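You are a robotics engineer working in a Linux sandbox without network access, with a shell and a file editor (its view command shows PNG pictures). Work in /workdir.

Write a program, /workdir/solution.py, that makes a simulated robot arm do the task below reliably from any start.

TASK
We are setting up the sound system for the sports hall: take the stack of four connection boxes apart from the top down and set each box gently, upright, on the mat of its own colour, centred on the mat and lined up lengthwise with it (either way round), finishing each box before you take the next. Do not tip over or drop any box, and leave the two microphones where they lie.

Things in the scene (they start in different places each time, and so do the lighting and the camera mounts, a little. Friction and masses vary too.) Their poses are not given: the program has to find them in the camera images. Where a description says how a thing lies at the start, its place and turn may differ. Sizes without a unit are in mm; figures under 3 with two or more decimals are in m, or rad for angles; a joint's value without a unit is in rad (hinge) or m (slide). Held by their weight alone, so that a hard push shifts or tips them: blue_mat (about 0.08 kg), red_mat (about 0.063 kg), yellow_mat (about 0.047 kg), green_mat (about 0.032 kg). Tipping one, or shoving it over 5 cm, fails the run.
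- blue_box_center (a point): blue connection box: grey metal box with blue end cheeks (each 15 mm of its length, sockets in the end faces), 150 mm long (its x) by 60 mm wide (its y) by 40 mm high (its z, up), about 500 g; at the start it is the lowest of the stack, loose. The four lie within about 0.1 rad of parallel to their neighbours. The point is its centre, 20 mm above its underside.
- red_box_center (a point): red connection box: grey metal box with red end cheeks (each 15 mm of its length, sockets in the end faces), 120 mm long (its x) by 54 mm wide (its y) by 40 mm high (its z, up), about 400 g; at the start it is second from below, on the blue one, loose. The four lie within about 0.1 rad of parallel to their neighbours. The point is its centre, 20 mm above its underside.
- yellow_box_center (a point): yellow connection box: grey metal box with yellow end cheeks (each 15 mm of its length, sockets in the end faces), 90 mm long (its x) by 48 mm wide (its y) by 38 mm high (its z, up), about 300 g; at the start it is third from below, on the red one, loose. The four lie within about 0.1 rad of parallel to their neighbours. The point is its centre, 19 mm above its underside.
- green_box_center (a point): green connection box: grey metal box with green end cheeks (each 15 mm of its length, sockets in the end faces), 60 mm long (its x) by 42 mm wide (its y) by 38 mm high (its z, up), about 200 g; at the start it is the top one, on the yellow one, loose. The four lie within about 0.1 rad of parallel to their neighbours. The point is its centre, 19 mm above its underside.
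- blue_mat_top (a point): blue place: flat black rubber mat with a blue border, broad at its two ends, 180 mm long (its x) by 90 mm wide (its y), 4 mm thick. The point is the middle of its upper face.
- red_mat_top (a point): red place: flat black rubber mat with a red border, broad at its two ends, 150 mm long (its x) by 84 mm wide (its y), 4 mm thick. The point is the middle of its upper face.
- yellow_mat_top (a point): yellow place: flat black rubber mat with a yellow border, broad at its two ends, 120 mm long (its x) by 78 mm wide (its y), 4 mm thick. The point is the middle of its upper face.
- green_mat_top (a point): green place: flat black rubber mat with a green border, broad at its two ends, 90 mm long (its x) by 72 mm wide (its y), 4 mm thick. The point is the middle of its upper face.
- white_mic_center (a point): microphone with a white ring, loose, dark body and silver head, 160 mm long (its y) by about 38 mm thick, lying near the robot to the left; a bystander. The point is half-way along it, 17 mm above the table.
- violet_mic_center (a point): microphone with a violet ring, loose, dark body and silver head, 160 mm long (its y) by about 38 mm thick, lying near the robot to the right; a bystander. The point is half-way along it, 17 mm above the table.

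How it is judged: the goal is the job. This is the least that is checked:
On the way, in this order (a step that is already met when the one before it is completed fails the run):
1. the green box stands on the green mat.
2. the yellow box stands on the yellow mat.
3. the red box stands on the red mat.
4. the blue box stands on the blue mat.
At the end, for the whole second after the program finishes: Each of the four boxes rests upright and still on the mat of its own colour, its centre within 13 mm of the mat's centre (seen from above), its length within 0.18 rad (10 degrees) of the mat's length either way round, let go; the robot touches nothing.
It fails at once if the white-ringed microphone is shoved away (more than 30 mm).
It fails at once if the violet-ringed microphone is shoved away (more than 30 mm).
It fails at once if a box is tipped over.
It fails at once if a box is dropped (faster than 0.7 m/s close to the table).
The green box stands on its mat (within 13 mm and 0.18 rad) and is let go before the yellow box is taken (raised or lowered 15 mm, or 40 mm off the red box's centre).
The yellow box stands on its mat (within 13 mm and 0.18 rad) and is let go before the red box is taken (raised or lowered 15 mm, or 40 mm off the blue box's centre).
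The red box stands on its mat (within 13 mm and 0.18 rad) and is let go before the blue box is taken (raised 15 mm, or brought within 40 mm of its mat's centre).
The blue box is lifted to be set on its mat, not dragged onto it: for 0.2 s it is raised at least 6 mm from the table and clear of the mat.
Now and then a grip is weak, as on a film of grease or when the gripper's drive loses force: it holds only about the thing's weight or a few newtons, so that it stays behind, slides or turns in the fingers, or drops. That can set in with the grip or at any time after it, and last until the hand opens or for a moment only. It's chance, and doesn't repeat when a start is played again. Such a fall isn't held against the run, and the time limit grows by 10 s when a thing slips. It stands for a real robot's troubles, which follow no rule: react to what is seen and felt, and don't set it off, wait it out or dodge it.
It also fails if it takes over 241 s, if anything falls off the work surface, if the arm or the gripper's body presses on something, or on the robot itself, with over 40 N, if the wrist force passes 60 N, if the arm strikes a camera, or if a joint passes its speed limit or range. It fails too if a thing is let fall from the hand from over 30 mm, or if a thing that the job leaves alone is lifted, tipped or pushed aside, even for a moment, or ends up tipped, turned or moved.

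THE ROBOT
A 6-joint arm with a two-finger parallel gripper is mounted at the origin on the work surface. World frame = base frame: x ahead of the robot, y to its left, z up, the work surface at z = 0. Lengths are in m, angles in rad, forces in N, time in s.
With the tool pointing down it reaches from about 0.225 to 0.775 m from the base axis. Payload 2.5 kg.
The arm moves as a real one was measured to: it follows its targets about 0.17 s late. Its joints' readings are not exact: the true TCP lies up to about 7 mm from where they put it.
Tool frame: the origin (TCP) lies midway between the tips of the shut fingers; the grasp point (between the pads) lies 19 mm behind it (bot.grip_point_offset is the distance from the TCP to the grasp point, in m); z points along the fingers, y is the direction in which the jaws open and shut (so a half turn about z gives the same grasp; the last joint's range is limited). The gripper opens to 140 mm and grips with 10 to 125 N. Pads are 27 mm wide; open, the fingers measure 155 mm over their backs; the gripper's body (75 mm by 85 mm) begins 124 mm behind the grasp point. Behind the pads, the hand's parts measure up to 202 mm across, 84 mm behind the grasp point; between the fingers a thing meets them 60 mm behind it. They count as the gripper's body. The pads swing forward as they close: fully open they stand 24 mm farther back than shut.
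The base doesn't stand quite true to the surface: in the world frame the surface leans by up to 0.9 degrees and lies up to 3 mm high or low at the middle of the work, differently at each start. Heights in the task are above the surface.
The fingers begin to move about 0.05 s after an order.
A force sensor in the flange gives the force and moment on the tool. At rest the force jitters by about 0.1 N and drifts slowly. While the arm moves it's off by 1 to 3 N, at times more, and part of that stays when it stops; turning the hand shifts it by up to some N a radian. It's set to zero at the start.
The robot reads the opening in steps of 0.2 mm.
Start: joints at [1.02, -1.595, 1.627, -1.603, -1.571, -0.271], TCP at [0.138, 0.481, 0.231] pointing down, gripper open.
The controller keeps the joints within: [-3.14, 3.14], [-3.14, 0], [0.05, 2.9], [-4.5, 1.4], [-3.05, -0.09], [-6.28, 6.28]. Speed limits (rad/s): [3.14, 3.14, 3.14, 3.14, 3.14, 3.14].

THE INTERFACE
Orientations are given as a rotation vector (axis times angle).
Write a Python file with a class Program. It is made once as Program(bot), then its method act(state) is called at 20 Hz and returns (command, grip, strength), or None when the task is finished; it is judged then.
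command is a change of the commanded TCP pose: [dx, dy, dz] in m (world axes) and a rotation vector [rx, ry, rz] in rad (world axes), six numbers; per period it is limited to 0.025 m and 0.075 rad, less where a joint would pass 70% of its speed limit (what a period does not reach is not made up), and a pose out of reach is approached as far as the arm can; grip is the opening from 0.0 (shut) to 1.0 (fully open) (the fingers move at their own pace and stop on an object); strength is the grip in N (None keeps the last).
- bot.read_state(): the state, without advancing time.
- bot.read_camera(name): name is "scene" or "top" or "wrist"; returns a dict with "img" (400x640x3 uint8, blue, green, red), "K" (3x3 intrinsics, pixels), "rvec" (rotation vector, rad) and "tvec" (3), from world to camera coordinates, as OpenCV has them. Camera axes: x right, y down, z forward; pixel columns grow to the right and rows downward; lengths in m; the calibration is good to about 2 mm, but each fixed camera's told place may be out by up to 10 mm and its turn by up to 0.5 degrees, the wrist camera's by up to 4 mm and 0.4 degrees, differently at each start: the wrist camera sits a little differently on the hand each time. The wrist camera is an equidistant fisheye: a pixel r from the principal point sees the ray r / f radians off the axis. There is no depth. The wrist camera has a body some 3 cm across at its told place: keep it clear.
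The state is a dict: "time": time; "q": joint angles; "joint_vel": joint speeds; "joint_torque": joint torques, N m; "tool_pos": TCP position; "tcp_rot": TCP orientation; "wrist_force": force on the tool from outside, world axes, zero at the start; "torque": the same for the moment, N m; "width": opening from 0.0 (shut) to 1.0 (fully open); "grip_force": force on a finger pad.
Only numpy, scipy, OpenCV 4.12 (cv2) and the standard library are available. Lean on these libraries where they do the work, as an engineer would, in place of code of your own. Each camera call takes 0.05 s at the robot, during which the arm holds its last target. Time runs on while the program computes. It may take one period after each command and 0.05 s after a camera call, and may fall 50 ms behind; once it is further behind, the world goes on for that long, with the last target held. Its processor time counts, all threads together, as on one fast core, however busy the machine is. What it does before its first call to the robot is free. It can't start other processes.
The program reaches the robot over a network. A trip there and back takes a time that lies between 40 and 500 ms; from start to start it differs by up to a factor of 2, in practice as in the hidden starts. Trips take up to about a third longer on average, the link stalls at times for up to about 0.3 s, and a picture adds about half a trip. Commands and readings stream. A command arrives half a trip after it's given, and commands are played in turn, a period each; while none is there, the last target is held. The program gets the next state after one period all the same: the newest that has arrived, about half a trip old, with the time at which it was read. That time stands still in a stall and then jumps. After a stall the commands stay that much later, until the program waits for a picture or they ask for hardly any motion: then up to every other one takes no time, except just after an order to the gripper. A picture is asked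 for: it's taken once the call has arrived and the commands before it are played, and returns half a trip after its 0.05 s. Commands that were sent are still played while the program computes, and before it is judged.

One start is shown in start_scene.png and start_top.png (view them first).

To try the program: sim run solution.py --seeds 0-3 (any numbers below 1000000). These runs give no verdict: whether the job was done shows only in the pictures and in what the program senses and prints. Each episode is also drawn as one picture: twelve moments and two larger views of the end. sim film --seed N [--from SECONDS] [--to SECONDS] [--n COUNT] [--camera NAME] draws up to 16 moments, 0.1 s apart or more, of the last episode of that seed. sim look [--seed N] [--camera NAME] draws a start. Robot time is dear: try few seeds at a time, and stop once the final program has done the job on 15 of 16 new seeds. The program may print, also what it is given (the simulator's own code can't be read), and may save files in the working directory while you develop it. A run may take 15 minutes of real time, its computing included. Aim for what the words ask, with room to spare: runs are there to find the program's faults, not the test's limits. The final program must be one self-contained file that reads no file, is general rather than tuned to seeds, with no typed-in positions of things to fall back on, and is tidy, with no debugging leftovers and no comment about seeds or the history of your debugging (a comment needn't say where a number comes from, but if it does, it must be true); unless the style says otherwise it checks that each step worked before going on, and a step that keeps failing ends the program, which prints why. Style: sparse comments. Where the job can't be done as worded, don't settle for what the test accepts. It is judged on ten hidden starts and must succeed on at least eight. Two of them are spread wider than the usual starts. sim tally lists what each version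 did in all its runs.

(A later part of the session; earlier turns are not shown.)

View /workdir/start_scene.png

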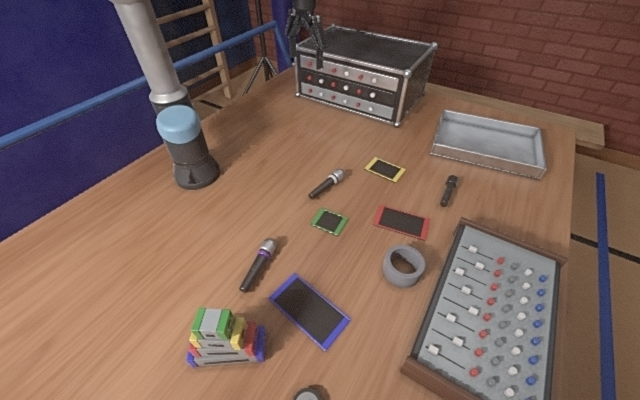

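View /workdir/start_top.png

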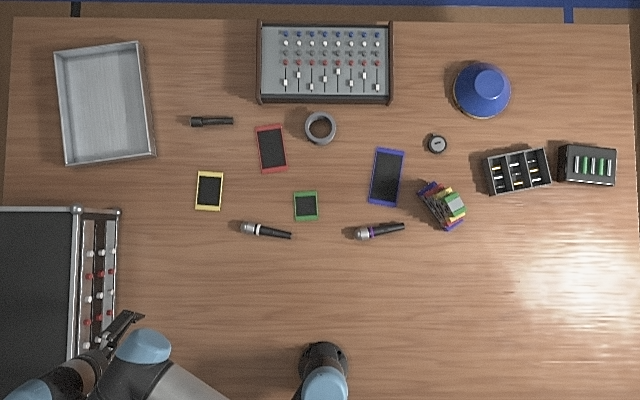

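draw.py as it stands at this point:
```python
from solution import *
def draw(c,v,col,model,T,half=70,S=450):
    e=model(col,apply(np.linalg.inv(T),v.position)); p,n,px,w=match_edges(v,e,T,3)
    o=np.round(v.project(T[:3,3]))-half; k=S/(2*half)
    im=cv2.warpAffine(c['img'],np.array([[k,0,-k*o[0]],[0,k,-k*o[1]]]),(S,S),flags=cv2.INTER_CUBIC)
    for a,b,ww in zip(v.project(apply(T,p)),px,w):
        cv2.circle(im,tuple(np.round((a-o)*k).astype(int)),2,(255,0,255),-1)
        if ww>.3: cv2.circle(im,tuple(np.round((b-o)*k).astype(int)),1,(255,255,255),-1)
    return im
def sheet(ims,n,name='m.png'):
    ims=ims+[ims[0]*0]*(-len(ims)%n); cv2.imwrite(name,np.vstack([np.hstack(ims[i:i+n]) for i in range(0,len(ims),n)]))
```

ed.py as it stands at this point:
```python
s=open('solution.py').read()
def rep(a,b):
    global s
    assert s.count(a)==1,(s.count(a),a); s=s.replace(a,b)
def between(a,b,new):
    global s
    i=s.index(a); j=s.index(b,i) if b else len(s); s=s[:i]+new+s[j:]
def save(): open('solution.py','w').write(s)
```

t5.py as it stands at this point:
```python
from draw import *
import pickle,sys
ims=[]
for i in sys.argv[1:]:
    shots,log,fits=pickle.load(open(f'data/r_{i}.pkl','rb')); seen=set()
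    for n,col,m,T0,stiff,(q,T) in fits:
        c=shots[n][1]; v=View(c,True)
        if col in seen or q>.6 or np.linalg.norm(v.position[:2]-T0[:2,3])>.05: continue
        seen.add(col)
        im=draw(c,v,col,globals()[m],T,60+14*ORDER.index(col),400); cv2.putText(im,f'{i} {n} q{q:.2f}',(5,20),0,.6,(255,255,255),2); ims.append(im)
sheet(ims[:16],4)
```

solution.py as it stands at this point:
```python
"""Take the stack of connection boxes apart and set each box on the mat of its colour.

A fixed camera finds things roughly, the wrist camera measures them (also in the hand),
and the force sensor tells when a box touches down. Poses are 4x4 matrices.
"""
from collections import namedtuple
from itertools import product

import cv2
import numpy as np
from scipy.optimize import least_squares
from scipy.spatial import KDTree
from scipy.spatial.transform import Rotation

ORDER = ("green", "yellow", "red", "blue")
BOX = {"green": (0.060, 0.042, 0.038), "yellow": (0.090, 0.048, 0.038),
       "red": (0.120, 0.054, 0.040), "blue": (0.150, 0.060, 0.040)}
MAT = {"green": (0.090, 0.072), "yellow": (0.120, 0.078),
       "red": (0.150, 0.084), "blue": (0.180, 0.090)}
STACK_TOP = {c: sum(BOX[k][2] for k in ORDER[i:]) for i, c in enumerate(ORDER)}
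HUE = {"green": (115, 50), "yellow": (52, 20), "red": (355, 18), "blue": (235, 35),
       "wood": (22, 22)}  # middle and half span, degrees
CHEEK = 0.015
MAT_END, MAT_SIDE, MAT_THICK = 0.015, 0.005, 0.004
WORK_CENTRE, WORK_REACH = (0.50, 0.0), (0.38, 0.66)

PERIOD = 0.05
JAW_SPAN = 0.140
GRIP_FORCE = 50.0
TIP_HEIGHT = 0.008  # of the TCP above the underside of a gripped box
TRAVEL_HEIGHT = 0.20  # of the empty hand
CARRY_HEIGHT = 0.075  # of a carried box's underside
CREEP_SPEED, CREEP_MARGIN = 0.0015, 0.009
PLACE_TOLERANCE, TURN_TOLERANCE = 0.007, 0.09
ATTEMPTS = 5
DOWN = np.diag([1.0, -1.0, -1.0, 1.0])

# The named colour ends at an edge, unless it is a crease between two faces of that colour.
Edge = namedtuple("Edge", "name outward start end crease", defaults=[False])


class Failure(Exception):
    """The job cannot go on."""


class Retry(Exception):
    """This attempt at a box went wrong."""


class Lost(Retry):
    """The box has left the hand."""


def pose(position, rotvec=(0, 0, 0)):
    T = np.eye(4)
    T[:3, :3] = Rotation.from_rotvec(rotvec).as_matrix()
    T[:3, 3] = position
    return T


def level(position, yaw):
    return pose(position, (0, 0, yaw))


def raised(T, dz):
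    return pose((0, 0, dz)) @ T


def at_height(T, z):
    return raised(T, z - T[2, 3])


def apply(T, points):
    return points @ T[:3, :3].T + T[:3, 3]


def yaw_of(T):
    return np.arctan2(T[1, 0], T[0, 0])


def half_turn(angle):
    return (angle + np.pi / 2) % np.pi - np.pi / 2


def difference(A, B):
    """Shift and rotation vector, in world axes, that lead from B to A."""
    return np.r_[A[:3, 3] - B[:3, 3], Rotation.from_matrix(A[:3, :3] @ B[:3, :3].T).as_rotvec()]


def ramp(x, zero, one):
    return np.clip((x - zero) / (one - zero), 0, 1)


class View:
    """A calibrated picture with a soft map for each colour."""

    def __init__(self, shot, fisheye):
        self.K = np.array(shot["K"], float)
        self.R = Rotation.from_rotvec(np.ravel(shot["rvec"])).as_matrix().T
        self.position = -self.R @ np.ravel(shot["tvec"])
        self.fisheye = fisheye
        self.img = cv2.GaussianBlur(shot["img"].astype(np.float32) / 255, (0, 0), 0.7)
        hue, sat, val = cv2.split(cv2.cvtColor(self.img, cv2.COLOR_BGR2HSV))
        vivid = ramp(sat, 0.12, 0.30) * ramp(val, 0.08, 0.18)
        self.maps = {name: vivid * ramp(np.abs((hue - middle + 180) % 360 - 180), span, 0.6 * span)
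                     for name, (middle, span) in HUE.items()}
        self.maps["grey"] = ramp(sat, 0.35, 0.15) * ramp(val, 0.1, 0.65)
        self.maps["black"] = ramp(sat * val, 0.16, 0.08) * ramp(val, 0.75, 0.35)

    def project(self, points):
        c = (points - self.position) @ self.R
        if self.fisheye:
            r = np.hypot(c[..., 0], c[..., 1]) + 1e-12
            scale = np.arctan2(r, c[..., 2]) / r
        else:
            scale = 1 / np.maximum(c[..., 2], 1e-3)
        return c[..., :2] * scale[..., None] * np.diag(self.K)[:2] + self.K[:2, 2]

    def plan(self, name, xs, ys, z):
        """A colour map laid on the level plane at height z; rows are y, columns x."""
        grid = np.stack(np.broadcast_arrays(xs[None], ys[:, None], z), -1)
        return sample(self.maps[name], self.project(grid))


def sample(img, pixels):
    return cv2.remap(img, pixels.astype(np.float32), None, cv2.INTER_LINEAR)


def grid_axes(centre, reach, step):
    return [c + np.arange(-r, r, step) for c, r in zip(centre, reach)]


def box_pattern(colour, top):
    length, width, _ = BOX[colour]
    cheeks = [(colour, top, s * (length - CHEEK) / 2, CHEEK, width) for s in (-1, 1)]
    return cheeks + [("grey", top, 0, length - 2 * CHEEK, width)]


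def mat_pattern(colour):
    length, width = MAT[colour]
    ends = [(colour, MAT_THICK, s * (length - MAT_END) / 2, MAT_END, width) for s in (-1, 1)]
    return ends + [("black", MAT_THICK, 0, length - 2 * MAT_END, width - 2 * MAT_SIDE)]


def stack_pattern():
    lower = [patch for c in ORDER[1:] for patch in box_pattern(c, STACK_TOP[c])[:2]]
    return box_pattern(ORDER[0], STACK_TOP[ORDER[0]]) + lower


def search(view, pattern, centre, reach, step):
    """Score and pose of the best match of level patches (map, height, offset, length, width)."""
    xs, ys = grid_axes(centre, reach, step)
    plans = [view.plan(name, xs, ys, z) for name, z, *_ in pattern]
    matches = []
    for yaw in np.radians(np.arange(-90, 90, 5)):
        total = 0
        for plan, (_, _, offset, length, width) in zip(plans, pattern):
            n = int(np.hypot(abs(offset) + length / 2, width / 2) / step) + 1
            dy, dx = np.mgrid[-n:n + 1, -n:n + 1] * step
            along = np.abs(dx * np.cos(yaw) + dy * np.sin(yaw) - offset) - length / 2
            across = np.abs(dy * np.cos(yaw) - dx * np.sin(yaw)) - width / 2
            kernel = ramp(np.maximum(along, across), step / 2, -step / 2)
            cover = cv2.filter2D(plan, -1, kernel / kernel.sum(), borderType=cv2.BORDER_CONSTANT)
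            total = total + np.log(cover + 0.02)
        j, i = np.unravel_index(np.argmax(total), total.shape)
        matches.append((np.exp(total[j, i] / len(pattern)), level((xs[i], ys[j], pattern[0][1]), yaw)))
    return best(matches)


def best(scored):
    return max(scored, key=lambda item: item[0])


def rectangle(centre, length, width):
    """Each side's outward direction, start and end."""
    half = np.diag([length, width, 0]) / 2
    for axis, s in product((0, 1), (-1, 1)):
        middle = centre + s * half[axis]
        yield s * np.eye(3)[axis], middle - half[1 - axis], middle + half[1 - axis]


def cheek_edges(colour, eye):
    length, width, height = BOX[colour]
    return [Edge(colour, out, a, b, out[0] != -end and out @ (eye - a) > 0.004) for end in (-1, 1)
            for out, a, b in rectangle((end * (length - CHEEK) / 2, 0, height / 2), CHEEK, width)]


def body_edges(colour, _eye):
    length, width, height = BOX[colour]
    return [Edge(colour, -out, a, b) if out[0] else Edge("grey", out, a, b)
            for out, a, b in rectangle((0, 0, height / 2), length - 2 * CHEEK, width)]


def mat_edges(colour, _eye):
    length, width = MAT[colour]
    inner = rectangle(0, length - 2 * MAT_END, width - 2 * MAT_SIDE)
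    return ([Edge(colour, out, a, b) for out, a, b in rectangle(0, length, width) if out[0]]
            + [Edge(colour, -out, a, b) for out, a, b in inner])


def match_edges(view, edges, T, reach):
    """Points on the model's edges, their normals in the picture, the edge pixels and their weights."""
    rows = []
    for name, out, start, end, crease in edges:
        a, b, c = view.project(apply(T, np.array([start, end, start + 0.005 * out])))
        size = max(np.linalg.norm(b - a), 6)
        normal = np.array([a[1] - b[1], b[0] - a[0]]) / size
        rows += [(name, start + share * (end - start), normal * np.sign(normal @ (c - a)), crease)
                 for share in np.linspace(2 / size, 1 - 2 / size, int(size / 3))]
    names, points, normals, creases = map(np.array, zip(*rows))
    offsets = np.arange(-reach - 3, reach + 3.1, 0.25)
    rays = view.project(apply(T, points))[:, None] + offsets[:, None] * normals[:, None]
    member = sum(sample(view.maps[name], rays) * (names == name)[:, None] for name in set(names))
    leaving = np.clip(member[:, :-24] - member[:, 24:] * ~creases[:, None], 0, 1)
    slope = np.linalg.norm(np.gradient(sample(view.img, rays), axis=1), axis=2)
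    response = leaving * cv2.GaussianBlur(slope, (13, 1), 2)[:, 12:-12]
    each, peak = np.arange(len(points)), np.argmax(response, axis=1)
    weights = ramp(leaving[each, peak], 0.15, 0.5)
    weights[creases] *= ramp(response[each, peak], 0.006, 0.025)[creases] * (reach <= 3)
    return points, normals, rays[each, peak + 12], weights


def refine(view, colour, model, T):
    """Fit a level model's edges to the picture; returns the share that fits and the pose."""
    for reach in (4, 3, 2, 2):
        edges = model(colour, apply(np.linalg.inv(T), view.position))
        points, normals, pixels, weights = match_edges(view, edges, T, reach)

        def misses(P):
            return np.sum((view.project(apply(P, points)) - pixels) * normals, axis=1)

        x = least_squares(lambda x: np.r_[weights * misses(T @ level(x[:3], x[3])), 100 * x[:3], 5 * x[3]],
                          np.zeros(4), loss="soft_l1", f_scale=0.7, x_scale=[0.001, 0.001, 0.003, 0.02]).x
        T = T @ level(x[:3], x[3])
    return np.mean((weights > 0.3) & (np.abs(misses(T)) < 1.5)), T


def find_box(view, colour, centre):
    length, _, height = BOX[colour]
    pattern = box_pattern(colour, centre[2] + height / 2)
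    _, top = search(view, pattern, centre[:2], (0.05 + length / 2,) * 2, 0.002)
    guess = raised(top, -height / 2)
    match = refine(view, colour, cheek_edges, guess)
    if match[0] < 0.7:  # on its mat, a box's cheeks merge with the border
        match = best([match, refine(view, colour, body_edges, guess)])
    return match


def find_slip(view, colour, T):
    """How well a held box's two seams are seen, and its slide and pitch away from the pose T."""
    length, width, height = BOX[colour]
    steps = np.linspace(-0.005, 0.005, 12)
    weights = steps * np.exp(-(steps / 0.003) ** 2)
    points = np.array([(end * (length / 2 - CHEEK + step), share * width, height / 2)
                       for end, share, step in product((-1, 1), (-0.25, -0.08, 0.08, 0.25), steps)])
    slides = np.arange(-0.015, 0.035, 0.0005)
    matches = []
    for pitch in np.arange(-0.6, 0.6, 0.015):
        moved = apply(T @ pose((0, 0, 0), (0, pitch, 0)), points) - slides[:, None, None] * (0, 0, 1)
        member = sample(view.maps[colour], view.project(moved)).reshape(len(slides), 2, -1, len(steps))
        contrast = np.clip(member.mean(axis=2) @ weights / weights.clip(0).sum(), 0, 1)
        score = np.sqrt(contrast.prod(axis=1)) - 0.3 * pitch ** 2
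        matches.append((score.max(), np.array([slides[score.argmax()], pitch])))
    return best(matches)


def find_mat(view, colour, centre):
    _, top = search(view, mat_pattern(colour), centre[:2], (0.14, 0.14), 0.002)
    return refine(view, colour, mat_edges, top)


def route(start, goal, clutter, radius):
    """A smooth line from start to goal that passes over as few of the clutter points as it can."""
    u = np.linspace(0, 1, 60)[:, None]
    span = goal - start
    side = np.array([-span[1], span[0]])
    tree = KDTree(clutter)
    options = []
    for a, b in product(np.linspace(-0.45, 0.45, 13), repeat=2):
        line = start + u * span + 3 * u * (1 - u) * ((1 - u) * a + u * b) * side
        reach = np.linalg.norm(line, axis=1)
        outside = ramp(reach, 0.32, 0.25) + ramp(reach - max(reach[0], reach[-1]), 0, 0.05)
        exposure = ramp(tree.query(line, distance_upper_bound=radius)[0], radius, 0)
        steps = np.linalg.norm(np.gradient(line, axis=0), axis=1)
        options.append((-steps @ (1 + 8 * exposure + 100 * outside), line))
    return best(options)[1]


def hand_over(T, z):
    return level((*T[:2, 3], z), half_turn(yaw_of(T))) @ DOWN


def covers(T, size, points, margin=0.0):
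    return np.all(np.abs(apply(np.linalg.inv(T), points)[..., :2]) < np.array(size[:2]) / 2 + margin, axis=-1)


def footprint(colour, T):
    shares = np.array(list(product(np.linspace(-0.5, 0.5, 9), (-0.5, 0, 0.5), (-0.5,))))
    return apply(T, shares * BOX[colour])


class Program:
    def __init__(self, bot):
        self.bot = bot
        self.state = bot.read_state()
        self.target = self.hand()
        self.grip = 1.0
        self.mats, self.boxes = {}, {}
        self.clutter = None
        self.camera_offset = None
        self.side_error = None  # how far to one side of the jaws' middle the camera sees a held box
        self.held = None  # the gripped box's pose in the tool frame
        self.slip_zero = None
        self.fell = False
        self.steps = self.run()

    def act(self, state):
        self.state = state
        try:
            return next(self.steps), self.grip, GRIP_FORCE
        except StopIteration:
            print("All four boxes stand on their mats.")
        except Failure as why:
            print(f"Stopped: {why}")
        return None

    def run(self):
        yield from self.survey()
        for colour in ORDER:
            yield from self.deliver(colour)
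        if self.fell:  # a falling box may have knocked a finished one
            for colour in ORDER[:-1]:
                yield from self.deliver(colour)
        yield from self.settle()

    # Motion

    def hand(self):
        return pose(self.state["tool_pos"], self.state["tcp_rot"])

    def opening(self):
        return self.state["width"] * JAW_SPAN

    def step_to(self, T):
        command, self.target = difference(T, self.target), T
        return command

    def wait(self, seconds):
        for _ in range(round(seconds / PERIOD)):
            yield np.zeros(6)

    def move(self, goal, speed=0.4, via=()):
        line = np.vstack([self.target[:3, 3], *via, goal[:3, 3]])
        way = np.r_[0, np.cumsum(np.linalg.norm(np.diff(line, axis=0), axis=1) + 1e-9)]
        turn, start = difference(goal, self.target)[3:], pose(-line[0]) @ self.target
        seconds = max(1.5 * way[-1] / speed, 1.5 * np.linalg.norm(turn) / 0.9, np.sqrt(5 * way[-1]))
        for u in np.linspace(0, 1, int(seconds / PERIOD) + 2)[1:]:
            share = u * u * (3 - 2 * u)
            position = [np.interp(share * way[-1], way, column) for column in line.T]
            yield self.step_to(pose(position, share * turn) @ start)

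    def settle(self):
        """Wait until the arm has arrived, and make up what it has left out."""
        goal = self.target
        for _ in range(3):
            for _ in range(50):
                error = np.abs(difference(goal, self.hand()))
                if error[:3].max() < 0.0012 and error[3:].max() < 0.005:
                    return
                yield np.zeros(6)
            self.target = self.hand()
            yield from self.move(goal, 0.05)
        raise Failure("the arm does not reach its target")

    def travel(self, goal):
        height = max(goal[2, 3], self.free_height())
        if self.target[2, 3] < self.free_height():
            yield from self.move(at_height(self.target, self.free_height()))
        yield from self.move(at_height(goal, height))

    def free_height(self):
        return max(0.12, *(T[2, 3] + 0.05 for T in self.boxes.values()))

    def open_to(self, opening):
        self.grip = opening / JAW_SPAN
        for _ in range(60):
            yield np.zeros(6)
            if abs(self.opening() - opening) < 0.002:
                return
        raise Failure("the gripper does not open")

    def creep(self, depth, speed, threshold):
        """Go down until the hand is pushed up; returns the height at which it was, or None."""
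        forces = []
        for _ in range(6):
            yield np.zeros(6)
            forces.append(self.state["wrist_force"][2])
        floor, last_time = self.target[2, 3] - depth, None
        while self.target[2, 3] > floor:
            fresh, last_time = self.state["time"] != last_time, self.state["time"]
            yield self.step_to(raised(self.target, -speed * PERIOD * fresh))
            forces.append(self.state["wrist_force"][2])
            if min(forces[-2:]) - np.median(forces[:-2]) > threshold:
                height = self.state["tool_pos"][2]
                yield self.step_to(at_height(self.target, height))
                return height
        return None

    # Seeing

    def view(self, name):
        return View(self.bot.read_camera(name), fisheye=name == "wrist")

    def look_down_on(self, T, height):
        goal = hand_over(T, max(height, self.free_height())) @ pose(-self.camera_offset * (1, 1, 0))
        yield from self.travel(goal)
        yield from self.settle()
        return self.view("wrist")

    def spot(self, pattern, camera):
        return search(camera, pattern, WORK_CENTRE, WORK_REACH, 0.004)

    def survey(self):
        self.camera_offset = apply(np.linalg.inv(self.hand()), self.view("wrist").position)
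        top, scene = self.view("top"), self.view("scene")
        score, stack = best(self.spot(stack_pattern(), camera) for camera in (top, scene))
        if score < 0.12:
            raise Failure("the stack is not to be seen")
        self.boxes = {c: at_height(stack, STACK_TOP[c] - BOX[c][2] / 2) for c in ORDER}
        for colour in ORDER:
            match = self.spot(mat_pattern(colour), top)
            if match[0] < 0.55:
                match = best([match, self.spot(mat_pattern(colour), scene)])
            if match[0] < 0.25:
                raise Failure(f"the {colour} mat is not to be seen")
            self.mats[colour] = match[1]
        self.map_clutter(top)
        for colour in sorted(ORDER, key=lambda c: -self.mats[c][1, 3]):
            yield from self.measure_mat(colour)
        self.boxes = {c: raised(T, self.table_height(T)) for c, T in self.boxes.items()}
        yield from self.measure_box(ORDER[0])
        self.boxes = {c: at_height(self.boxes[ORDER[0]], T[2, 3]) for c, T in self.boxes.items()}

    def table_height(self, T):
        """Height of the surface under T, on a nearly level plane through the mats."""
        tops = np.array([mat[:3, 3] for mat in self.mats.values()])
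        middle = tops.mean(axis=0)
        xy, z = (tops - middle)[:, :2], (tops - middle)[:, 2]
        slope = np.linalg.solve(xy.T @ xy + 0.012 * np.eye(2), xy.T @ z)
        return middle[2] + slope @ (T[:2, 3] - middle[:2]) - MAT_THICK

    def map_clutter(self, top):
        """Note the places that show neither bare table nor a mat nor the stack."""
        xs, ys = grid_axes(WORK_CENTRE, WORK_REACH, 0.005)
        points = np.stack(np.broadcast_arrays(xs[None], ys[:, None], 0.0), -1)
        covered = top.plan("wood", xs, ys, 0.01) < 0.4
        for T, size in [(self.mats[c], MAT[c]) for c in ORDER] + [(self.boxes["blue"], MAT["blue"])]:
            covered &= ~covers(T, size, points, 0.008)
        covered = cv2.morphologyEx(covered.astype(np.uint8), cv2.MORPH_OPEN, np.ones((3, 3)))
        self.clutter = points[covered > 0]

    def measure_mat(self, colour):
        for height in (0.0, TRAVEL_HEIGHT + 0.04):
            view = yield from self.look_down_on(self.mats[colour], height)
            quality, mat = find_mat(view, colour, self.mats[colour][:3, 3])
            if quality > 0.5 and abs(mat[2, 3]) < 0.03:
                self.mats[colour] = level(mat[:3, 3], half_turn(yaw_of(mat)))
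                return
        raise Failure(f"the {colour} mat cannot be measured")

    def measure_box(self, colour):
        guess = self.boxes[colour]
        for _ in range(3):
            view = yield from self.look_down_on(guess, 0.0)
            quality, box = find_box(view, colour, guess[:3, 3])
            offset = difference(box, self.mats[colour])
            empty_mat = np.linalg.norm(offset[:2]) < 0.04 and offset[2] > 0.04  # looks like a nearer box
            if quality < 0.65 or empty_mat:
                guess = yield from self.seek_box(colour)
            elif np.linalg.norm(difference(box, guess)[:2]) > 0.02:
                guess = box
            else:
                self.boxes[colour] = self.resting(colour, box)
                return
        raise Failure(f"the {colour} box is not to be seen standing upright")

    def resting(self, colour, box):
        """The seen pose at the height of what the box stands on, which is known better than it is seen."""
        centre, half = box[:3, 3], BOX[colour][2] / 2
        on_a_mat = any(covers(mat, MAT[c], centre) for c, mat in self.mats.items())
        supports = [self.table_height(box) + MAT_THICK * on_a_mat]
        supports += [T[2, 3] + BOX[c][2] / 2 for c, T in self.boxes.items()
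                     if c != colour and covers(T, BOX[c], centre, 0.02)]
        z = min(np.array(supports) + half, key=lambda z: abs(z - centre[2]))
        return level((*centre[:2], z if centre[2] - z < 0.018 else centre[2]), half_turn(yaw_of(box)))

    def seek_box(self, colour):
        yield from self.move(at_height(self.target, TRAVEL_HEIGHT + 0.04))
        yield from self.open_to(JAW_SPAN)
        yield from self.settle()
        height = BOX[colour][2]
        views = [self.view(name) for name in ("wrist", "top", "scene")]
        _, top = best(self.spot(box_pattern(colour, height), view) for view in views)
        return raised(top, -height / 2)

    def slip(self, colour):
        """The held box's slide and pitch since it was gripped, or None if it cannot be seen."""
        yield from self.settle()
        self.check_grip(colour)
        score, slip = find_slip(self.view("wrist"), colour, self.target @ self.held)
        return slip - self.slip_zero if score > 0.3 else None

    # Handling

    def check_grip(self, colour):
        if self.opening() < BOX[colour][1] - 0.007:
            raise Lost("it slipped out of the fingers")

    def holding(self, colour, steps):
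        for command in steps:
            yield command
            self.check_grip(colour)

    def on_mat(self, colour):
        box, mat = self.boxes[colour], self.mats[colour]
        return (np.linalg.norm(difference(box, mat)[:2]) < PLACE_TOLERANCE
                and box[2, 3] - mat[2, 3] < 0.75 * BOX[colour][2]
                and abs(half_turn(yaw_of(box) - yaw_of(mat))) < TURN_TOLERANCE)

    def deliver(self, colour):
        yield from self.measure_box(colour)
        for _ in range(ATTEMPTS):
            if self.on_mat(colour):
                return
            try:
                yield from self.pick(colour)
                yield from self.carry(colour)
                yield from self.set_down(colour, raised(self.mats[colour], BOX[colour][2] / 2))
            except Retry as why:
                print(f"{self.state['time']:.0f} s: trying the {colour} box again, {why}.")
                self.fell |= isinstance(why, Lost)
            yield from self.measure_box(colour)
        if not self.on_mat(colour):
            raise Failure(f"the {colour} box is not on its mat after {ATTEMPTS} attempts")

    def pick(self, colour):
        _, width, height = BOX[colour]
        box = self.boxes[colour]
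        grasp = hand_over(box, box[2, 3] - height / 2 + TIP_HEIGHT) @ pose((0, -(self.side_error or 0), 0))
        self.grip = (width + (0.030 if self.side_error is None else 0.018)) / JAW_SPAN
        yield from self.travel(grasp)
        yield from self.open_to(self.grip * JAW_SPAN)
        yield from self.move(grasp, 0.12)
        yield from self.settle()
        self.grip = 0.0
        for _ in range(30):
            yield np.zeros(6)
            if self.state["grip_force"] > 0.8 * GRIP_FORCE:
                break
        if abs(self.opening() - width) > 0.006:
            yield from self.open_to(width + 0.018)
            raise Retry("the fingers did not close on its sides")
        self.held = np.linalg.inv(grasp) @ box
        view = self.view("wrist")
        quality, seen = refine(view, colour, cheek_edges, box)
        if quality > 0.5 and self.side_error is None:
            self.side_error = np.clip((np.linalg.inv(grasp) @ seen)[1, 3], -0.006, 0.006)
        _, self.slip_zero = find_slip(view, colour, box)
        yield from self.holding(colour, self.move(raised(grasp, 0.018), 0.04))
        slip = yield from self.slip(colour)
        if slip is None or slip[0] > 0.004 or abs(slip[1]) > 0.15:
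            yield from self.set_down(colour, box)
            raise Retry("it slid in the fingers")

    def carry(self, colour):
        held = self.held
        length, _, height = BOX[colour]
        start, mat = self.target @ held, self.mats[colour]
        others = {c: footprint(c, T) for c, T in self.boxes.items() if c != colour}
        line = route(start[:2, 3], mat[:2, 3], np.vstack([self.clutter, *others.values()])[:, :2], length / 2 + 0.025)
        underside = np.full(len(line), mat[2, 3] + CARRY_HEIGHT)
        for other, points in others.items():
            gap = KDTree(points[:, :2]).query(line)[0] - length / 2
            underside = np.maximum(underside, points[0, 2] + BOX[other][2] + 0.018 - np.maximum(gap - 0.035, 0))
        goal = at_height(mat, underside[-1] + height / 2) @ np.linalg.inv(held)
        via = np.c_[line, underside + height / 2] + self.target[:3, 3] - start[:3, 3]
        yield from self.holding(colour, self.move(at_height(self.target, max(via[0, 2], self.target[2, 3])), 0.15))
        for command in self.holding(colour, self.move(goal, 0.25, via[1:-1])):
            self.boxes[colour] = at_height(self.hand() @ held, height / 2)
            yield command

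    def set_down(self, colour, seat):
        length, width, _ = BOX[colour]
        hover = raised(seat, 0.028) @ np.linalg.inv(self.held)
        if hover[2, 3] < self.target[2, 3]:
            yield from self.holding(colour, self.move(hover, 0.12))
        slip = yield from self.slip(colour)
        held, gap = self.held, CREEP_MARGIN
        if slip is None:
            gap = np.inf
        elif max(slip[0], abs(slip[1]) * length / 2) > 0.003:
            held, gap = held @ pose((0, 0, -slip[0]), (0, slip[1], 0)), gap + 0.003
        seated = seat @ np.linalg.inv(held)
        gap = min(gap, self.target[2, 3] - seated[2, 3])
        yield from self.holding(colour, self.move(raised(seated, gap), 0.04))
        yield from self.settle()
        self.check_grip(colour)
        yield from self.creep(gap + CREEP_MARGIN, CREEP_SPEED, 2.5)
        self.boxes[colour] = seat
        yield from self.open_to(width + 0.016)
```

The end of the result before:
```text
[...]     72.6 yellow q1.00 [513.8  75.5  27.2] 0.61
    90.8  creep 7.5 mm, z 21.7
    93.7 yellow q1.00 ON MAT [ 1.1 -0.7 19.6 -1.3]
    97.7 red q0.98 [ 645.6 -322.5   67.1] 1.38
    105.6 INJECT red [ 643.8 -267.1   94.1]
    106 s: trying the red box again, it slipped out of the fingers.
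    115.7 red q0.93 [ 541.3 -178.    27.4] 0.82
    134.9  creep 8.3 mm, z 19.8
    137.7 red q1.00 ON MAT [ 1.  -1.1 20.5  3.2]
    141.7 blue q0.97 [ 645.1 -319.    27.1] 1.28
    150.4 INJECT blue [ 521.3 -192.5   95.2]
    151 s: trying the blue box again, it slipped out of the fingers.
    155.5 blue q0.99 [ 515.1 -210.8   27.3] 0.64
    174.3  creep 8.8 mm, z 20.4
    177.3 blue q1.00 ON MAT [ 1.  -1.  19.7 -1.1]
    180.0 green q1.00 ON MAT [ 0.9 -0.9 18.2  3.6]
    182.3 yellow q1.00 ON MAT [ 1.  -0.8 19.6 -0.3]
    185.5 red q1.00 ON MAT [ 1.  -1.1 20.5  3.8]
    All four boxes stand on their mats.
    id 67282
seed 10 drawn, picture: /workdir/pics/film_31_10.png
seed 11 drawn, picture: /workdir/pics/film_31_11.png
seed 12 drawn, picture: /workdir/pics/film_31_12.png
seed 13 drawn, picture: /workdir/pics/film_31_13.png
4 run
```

```bash
cd /workdir; cat > t9.py <<'E'
from draw import *
import pickle,sys
ims=[]
for i in sys.argv[1:]:
    shots,log,fits=pickle.load(open(f'data/r_{i}.pkl','rb')); last={}
    for f in fits: last[f[0]]=f
    for n,col,m,T0,stiff,(q,T) in last.values():
        c=shots[n][1]; v=View(c,True)
        if m[0]=='m' or T0[2,3]>.05 or np.linalg.norm(v.position[:2]-T0[:2,3])<.05: continue
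        im=c['img'][60:360,170:470].copy(); cv2.putText(im,f'{i} {shots[n][2]["time"]:.0f}s w{shots[n][2]["width"]*140:.1f}',(5,20),0,.6,(255,255,255),2); ims.append(im)
sheet(ims,6)
E
python3 t9.py 86048 51438 67282; sim film --seed 11 --from 22.3 --to 28.7 --n 12 --camera wrist;  sim film --seed 12 --from 27.8 --to 29 --n 12 --camera scene
```

View /workdir/m.png

View /workdir/pics/film_31_11.png

```text
picture: /workdir/pics/part_1_11.png
picture: /workdir/pics/part_2_12.png
```

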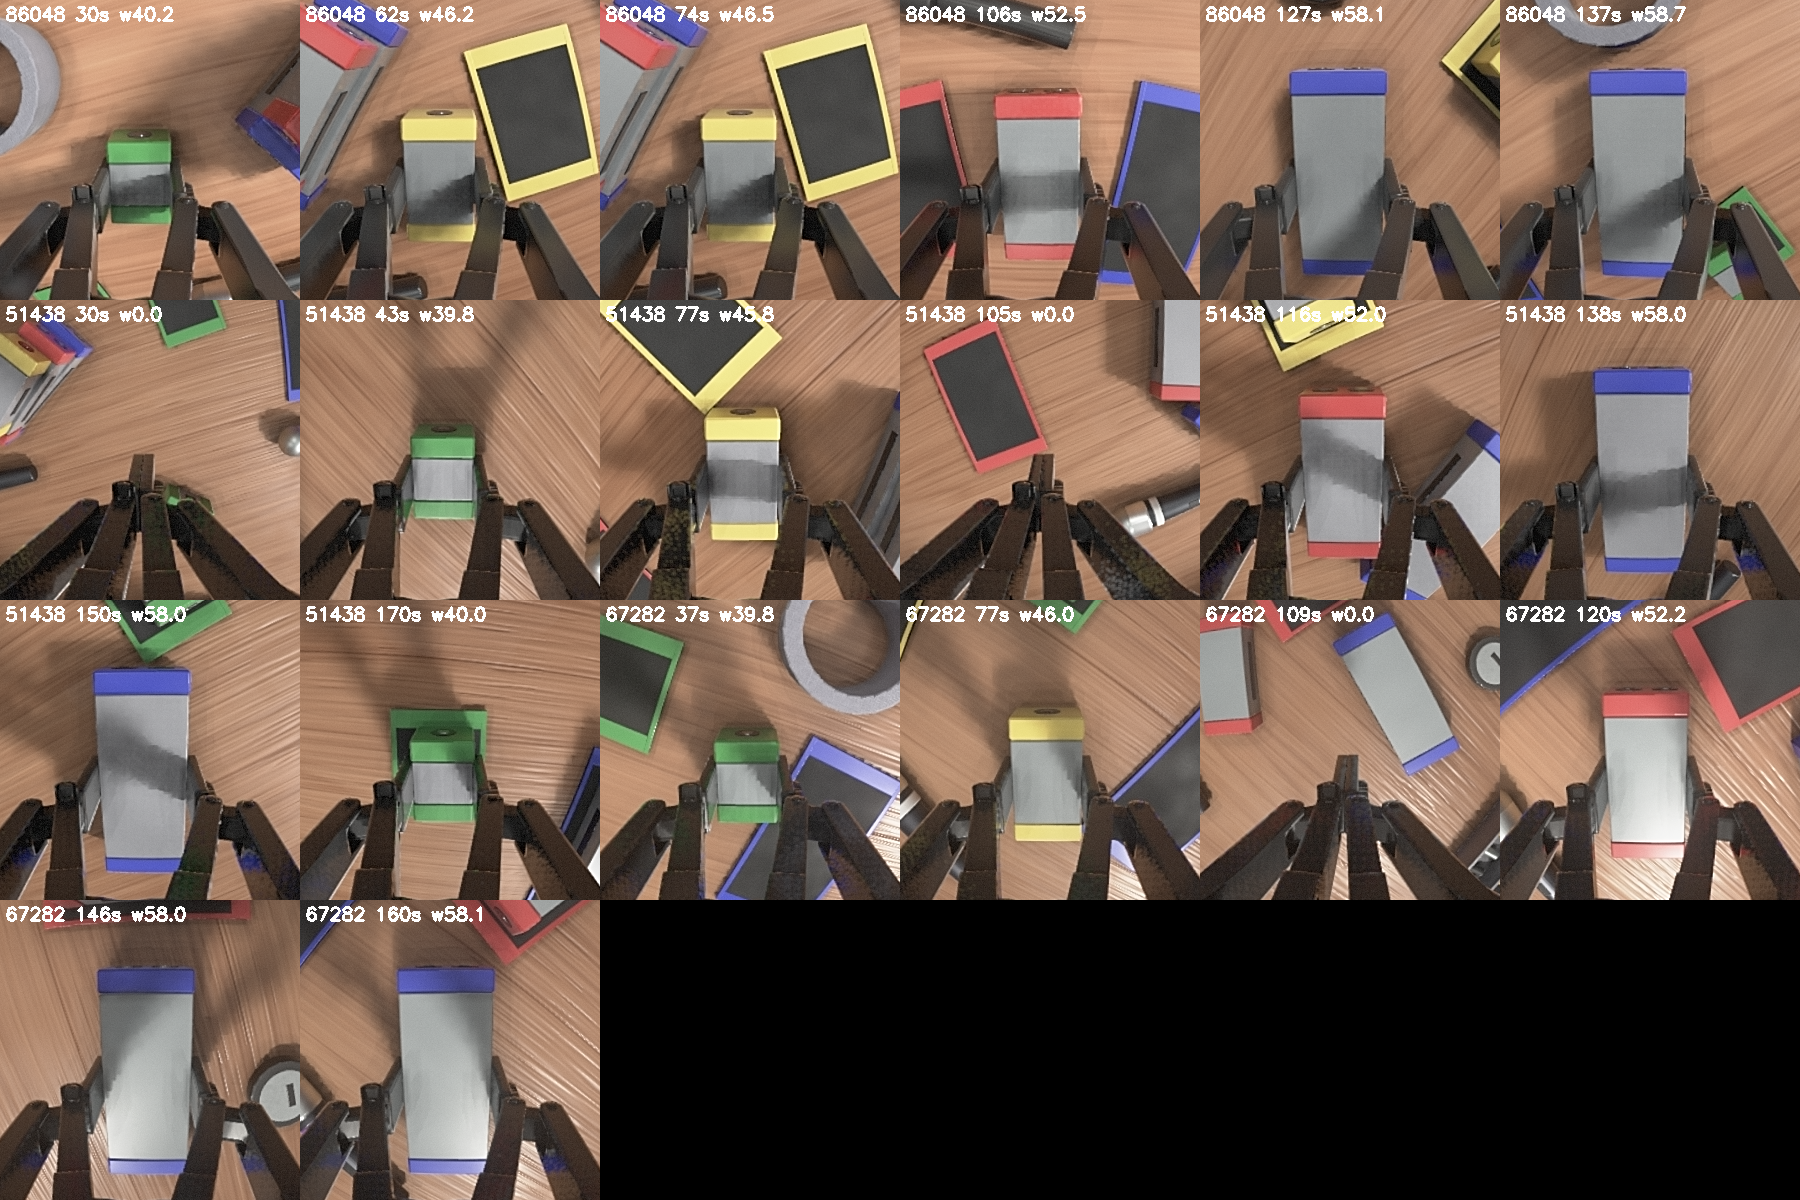

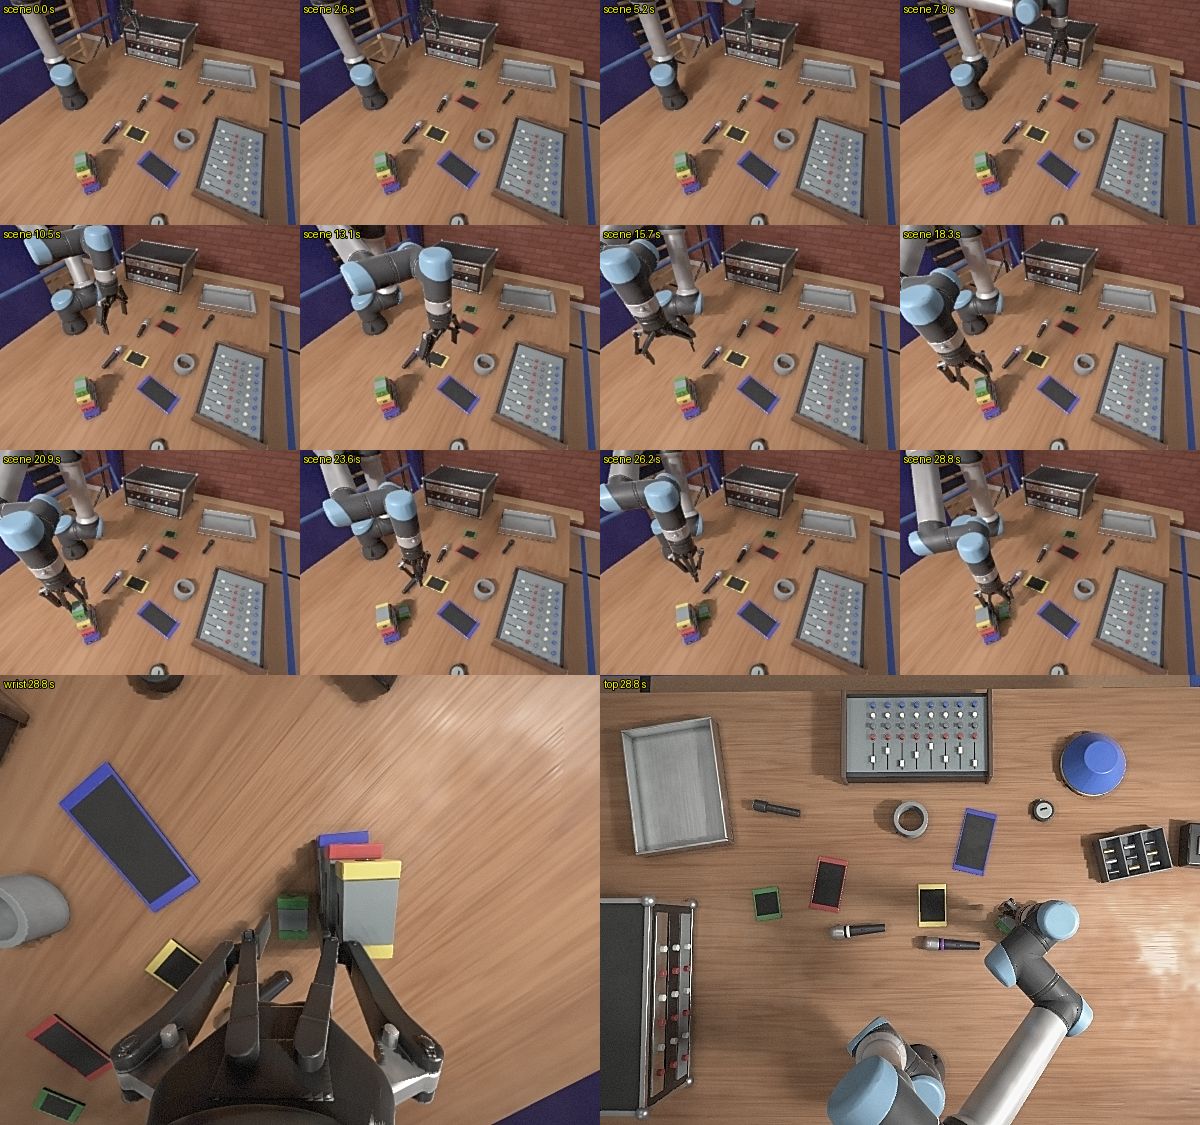

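```bash
cd /workdir; python3 - <<'E'
from ed import *
rep('JAW_SPAN = 0.140\n','JAW_SPAN, PAD_SWING = 0.140, 0.024\n')
rep('TIP_HEIGHT = 0.008  # of the TCP above the underside of a gripped box','TIP_HEIGHT = 0.011  # of the fingertips above the underside of a gripped box')
rep('TRAVEL_HEIGHT = 0.20  # of the empty hand\n','OVERVIEW_HEIGHT = 0.24\nCLUTTER_HEIGHT = 0.045\n')
rep('(0.0, TRAVEL_HEIGHT + 0.04)','(0.0, OVERVIEW_HEIGHT)')
rep('self.target, TRAVEL_HEIGHT + 0.04','self.target, OVERVIEW_HEIGHT')
rep('''defaults=[False])
''','''defaults=[False])
Grasp = namedtuple("Grasp", "hand span opening endwise")
''')
between('def hand_over','def covers','')
between('def footprint','class Program','''def top_face(colour, T):
    shares = np.array(list(product(np.linspace(-0.5, 0.5, 21), np.linspace(-0.5, 0.5, 9), (0.5,))))
    return apply(T, shares * BOX[colour])


def intrusion(hand, opening, points):
    """How deep the points reach into a wedge that encloses the fingers."""
    x, y, z = apply(np.linalg.inv(hand), points).T
    depth = np.minimum.reduce([0.015 - 0.05 * z - np.abs(x), opening / 2 + 0.010 - 0.3 * z - np.abs(y), -z])
    return depth.max(initial=-0.003)


''')
rep("        self.held = None  #","        self.grasp = None\n        self.held = None  #")
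rep('''def look_down_on(self, T, height):
        goal = hand_over(T, max(height, self.free_height())) @ pose''','''def look_down_on(self, T, height=0.0):
        goal = at_height(T, max(height, self.free_height())) @ DOWN @ pose''')
rep('look_down_on(guess, 0.0)','look_down_on(guess)')
rep('''        self.map_clutter(top)
''','''        clutter, rough = self.find_clutter(top), dict(self.mats)
''')
rep('''        self.boxes = {c: raised(T, self.table''','''        self.clutter = clutter + np.median([difference(self.mats[c], rough[c])[:3] for c in ORDER], axis=0)
        self.boxes = {c: raised(T, self.table''')
between('    def map_clutter','    def measure_mat','''    def find_clutter(self, top):
        """Points over the places that show neither bare table nor a mat nor the stack."""
        xs, ys = grid_axes(WORK_CENTRE, WORK_REACH, 0.005)
        z = CLUTTER_HEIGHT / 2
        points = np.stack(np.broadcast_arrays(xs[None], ys[:, None], z), -1)
        covered = top.plan("wood", xs, ys, z) < 0.4
        for colour in ORDER:
            for T, size, margin in (self.mats[colour], MAT[colour], 0.008), (self.boxes[colour], BOX[colour], 0.02):
                sight = top.position + (points - top.position) * (top.position[2] - T[2, 3]) / (top.position[2] - z)
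                covered &= ~covers(T, size, sight, margin)
        covered = cv2.morphologyEx(covered.astype(np.uint8), cv2.MORPH_OPEN, np.ones((3, 3)))
        return points[covered > 0] + (0, 0, z)

''')
between('    def measure_box','    def resting','''    def measure_box(self, colour):
        guess = self.boxes[colour]
        for _ in range(5):
            view = yield from self.look_down_on(guess)
            quality, box = find_box(view, colour, guess[:3, 3])
            turn = half_turn(yaw_of(box) - yaw_of(guess))
            offset = difference(box, self.mats[colour])
            empty_mat = np.linalg.norm(offset[:2]) < 0.04 and offset[2] > 0.04  # looks like a nearer box
            if quality < 0.65 or empty_mat:
                guess = yield from self.seek_box(colour)
            elif np.linalg.norm(difference(box, guess)[:2]) > 0.02 or abs(turn) > 0.4:
                guess = level(box[:3, 3], half_turn(yaw_of(box)))
            else:
                self.boxes[colour] = level(box[:3, 3], yaw_of(guess) + turn)
                return
        raise Failure(f"the {colour} box is not to be seen standing upright")

'''.replace("guess = level(box[:3, 3], half_turn(yaw_of(box)))","guess = self.resting(colour, level(box[:3, 3], half_turn(yaw_of(box))))").replace("= level(box[:3, 3], yaw_of(guess) + turn)","= self.resting(colour, level(box[:3, 3], yaw_of(guess) + turn))"))
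rep('level((*centre[:2], z if centre[2] - z < 0.018 else centre[2]), half_turn(yaw_of(box)))','at_height(box, z) if centre[2] - z < 0.018 else box')
rep('''        _, top = best(self.spot(box_pattern(colour, height), view) for view in views)
''','''        tops = {height, STACK_TOP[colour]} if self.boxes[colour][2, 3] > height else {height}
        _, top = best(self.spot(box_pattern(colour, z), view) for view, z in product(views, tops))
''')
between('    def check_grip','    def on_mat','''    def check_grip(self):
        if self.opening() < self.grasp.span - 0.008:
            self.grip = self.grasp.opening / JAW_SPAN
            raise Lost("it slipped out of the fingers")

    def holding(self, steps):
        for command in steps:
            yield command
            self.check_grip()

''')
between('    def pick','    def carry','''    def choose_grasp(self, colour):
        """Across the box's middle if there is room for the fingers, else off the middle or by its ends."""
        length, width, height = BOX[colour]
        box = self.boxes[colour]
        ways = [(0, x, width) for x in np.linspace(-1, 1, 5) * min(length / 2 - 0.025, 0.03)]
        if length < JAW_SPAN - 0.04:
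            ways.append((-np.copysign(np.pi / 2, yaw_of(box)), 0, length))
        others = np.vstack([top_face(c, T) for c, T in self.boxes.items() if c != colour])
        to_mat = self.seat(colour) @ np.linalg.inv(box)
        options = []
        for turn, x, span in ways:
            z = TIP_HEIGHT - height / 2 - PAD_SWING * (span / JAW_SPAN) ** 2
            hand = box @ level((x, self.side_error or 0, z), turn) @ DOWN
            opening = span + (0.028 if turn or self.side_error is None else 0.018)
            blocked, crowded = (max(intrusion(H, opening, points) for H in (hand, to_mat @ hand))
                                for points in (others, self.clutter))
            if blocked < 0.005:
                cost = blocked + 0.3 * crowded + 0.08 * abs(x) + 0.004 * abs(turn)
                options.append((-cost, Grasp(hand, span, opening, turn != 0)))
        if not options:
            raise Failure(f"there is no room for the fingers around the {colour} box")
        return best(options)[1]

    def pick(self, colour):
        box = self.boxes[colour]
        grasp = self.grasp = self.choose_grasp(colour)
        self.held = np.linalg.inv(grasp.hand) @ box
        self.grip = grasp.opening / JAW_SPAN
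        yield from self.travel(grasp.hand)
        yield from self.open_to(grasp.opening)
        yield from self.move(grasp.hand, 0.12)
        yield from self.settle()
        yield from self.close()
        if abs(self.opening() - grasp.span) > 0.0045:
            yield from self.open_to(grasp.opening)
            raise Retry("the fingers did not close on its sides")
        if grasp.endwise:
            return
        view = self.view("wrist")
        if self.side_error is None:
            quality, seen = refine(view, colour, cheek_edges, box)
            if quality > 0.5:
                self.side_error = self.held[1, 3] = np.clip((np.linalg.inv(grasp.hand) @ seen)[1, 3], -0.006, 0.006)
        _, self.slip_zero = find_slip(view, colour, box)
        yield from self.holding(self.move(raised(grasp.hand, 0.018), 0.04))
        slip = yield from self.slip(colour)
        if slip is None or slip[0] > 0.004 or abs(slip[1]) > 0.15:
            yield from self.set_down(colour, box)
            raise Retry("it slid in the fingers")

''')
between('    def carry','    def set_down','''    def carry(self, colour):
        length, _, height = BOX[colour]
        start, mat = self.target @ self.held, self.mats[colour]
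        others = [top_face(c, T) for c, T in self.boxes.items() if c != colour]
        line = route(start[:2, 3], mat[:2, 3], np.vstack([self.clutter, *others])[:, :2], length / 2 + 0.025)
        underside = np.full(len(line), mat[2, 3] + CARRY_HEIGHT)
        for points in others:
            gap = KDTree(points[:, :2]).query(line)[0] - length / 2
            underside = np.maximum(underside, points[0, 2] + 0.018 - np.maximum(gap - 0.035, 0))
        goal = at_height(mat, underside[-1] + height / 2) @ np.linalg.inv(self.held)
        via = np.c_[line, underside + height / 2] + self.target[:3, 3] - start[:3, 3]
        yield from self.holding(self.move(at_height(self.target, max(via[0, 2], self.target[2, 3])), 0.15))
        for command in self.holding(self.move(goal, 0.25, via[1:-1])):
            box = self.hand() @ self.held
            self.boxes[colour] = level((*box[:2, 3], height / 2), yaw_of(box))  # where it would fall
            yield command

''')
rep('''        self.check_grip(colour)
        score''','''        self.check_grip()
        if self.grasp.endwise:
            return None
        score''')
rep('''    def creep(''','''    def close(self):
        self.grip = 0.0
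        for _ in range(40):
            yield np.zeros(6)
            if self.state["grip_force"] > 0.8 * GRIP_FORCE:
                return

    def creep(''')
between('    def wait','    def move','')
rep('''    def on_mat''','''    def seat(self, colour):
        return raised(self.mats[colour], BOX[colour][2] / 2)

    def on_mat''')
rep('set_down(colour, raised(self.mats[colour], BOX[colour][2] / 2))','set_down(colour, self.seat(colour))')
rep('        length, width, _ = BOX[colour]\n        hover','        hover')
rep('abs(slip[1]) * length / 2','abs(slip[1]) * BOX[colour][0] / 2')
rep('open_to(width + 0.016)','open_to(self.grasp.span + 0.016)')
import ed
ed.s=ed.s.replace('self.holding(colour, ','self.holding(').replace('check_grip(colour)','check_grip()')
save()
open('dbg_tail.py','a').write('''    def choose_grasp(s,c):
        g=super().choose_grasp(c); x=(np.linalg.inv(g.hand)@s.boxes[c])[0,3]
        if g.endwise or abs(x)>1e-4: s.say(' GRASP',g.endwise,'%.0f'%(x*1e3))
        return g
''')
E
cat solution.py dbg_tail.py inj_tail.py > inj.py; sim run inj.py --seeds 11,14,15 | grep -v -e ' mat '
```

```text
seed 11: ran (170.33 s, 4.4 s of it while the program computed)
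  peaks (forces smoothed over 0.04 s; joint_speed as a share of its limit): {'wrist_N': 15.66, 'joint_speed': 0.36}
  printed:
    14.9 green q0.95 [ 389.6 -326.8  139.3] -0.79
    16.1 green q0.96 [ 389.8 -326.1  139.3] -0.79
    20.6  slip [-0.5  0. ] zero [  1. -15.] w 40.2
    22.2 INJECT green [ 449.5 -235.3  131.8]
    23 s: trying the green box again, it slipped out of the fingers.
    26.2 green q1.00 [ 506.8 -236.4   22.3] -0.81
    31.6  slip [-0.5  0. ] zero [  2. -30.] w 40.2
    37.7  slip [  0. -15.] zero [  2. -30.] w 40.2
    46.8  creep 9.9 mm, z 13.6
    49.3 green q1.00 ON MAT [-0.5 -0.1 18.   8. ]
    52.9 yellow q0.88 [ 387.6 -327.3  101.3] -0.77
    57.5  slip [13.5  0. ] zero [  3. -45.] w 45.5
    57.5  slip [13.5  0. ] zero [  3. -45.] w 45.5
    62.5  creep 5.0 mm, z 103.6
    63 s: trying the yellow box again, it slid in the fingers.
    64.8 yellow q0.96 [ 387.5 -327.6  101.3] -0.77
    69.4  slip [0. 0.] zero [  3. -45.] w 46.2
    70.8 INJECT yellow [ 459.  -191.8   88.6]
    71 s: trying the yellow box again, it slipped out of the fingers.
    74.4 yellow q1.00 [ 454.4 -200.1   21.6] -0.46
    79.4  slip [  0. -15.] zero [  4.5 -30. ] w 46.2
    82.5  slip [ -1.5 -15. ] zero [  4.5 -30. ] w 46.2
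    90.4  creep 8.2 mm, z 14.4
    92.8 yellow q1.00 ON MAT [-0.4 -0.6 19.8  3.5]
    95.2 red q0.98 [ 391.  -327.4   62.3] -0.75
    99.9  slip [-0.5  0. ] zero [  3. -30.] w 52.3
    104.0 INJECT red [545.4 195.4  86.9]
    105 s: trying the red box again, it slipped out of the fingers.
    108.0 red q0.98 [528.5  99.7  22.3] -0.42
    113.0  slip [-0.5  0. ] zero [  4. -30.] w 52.3
    116.0  slip [-0.5  0. ] zero [  4. -30.] w 52.3
    123.0  creep 7.2 mm, z 13.7
    125.5 red q1.00 ON MAT [-0.1 -0.1 21.3  2.1]
    128.6 blue q0.98 [ 390.7 -328.5   22.4] -0.70
    133.8  slip [ -0.5 -15. ] zero [  3. -30.] w 58.3
    135.4 INJECT blue [ 467.4 -279.4   91.1]
    136 s: trying the blue box again, it slipped out of the fingers.
    139.5 blue q0.97 [ 460.1 -290.1   23. ] -0.56
    144.7  slip [ -1. -15.] zero [  3. -30.] w 58.3
    148.2  slip [ -1. -15.] zero [  3. -30.] w 58.3
    157.2  creep 9.7 mm, z 15.4
    159.8 blue q1.00 ON MAT [-0.4 -0.3 18.9 -1.4]
    163.1 green q1.00 ON MAT [-0.5  0.1 18.   0.1]
    165.9 yellow q1.00 ON MAT [-0.6 -0.7 19.8  1.3]
    168.3 red q1.00 ON MAT [-0.1 -0.1 21.3  2.3]
    All four boxes stand on their mats.
    id 72682
seed 14: ran (60.16 s, 3.32 s of it while the program computed)
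  peaks (forces smoothed over 0.04 s; joint_speed as a share of its limit): {'wrist_N': 6.86, 'joint_speed': 0.26}
  printed:
    17.0 green q0.97 [ 658.5 -262.6  146.8] 0.00
    18.4 green q0.95 [ 658.2 -262.5  146.8] 0.01
    23.4  slip [0. 0.] zero [  2.5 -15. ] w 40.2
    26.5 INJECT green [533.6 159.6  95.2]
    27 s: trying the green box again, it slipped out of the fingers.
    30.7 green q0.85 [562.4 219.9  26.9] 0.10
    35 s: trying the green box again, the fingers did not close on its sides.
    37.6 green q0.87 [562.6 220.6  26.9] 0.10
    42 s: trying the green box again, the fingers did not close on its sides.
    44.5 green q0.82 [562.8 221.3  26.9] 0.10
    49 s: trying the green box again, the fingers did not close on its sides.
    51.3 green q0.87 [562.9 222.1  26.9] 0.10
    56 s: trying the green box again, the fingers did not close on its sides.
    58.1 green q0.88 [563.1 222.9  26.9] 0.10
    id 15101
seed 15: ran (167.21 s, 5.5 s of it while the program computed)
  peaks (forces smoothed over 0.04 s; joint_speed as a share of its limit): {'wrist_N': 10.46, 'joint_speed': 0.46}
  printed:
    17.1 green q0.98 [ 579.3 -289.9  138.4] 1.35
    18.2 green q0.98 [ 579.5 -290.2  138.4] 1.34
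    22.8  slip [ 1. 15.] zero [-0.5 75. ] w 40.0
    24.9 INJECT green [ 456.2 -130.2   98.9]
    26 s: trying the green box again, it slipped out of the fingers.
    33.1 green q0.97 [ 462.4 -205.1   22. ] 0.44
    38.5  slip [-1.5 60. ] zero [ 4.5 45. ] w 40.0
    44.3  slip [-1. 30.] zero [ 4.5 45. ] w 40.0
    52.9  creep 9.3 mm, z 23.6
    55.5 green q1.00 ON MAT [ 1.5  0.1 18.4 20. ]
    59.3 yellow q0.98 [ 581.  -288.9  100.4] 1.39
    64.1  slip [1.5 0. ] zero [2. 0.] w 46.0
    65.5 INJECT yellow [ 498.1 -199.7  107.6]
    66 s: trying the yellow box again, it slipped out of the fingers.
    69.6 yellow q1.00 [ 505.2 -203.6   21.9] 1.02
    69.6  GRASP False 20
    75.0  slip [1. 0.] zero [ 6. 15.] w 46.0
    79.5  slip [0. 0.] zero [ 6. 15.] w 46.0
    87.1  creep 8.0 mm, z 20.1
    89.5 yellow q0.99 ON MAT [ 1.  -0.4 19.1 -0.9]
    92.6 red q1.00 [ 582.2 -288.1   61.4] 1.33
    97.3  slip [1.5 0. ] zero [ 2.5 15. ] w 52.2
    99.2 INJECT red [ 485.5 -231.5   90.2]
    100 s: trying the red box again, it slipped out of the fingers.
    103.1 red q0.93 [ 502.8 -230.    22.5] 0.77
    103.1  GRASP False 15
    108.3  slip [1. 0.] zero [ 2. 60.] w 52.3
    112.0  slip [  1. -15.] zero [ 2. 60.] w 52.3
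    119.7  creep 8.1 mm, z 16.1
    122.1 red q1.00 ON MAT [  0.3  -0.2  20.8 -15.6]
    125.6 blue q1.00 [ 585.2 -289.    21.5] 1.28
    130.9  slip [1.5 0. ] zero [ 4.5 45. ] w 58.1
    133.1 INJECT blue [ 517.7 -296.    87.7]
    134 s: trying the blue box again, it slipped out of the fingers.
    137.6 blue q0.88 [ 571.3 -323.8   21. ] 0.62
    143.0  slip [3.5 0. ] zero [ 2. 45.] w 58.1
    146.8  slip [2.5 0. ] zero [ 2. 45.] w 58.1
    154.8  creep 8.8 mm, z 12.9
    157.4 blue q1.00 ON MAT [ 0.4 -0.4 19.7 -4.5]
    160.8 green q1.00 ON MAT [ 1.3  0.1 18.4 20.7]
    163.1 yellow q1.00 ON MAT [ 0.9 -0.3 19.1 -0.8]
    165.1 red q1.00 ON MAT [  0.4  -0.2  20.8 -16.2]
    All four boxes stand on their mats.
    id 76920
seed 11 drawn, picture: /workdir/pics/film_34_11.png
seed 14 drawn, picture: /workdir/pics/film_34_14.png
seed 15 drawn, picture: /workdir/pics/film_34_15.png
3 run
```

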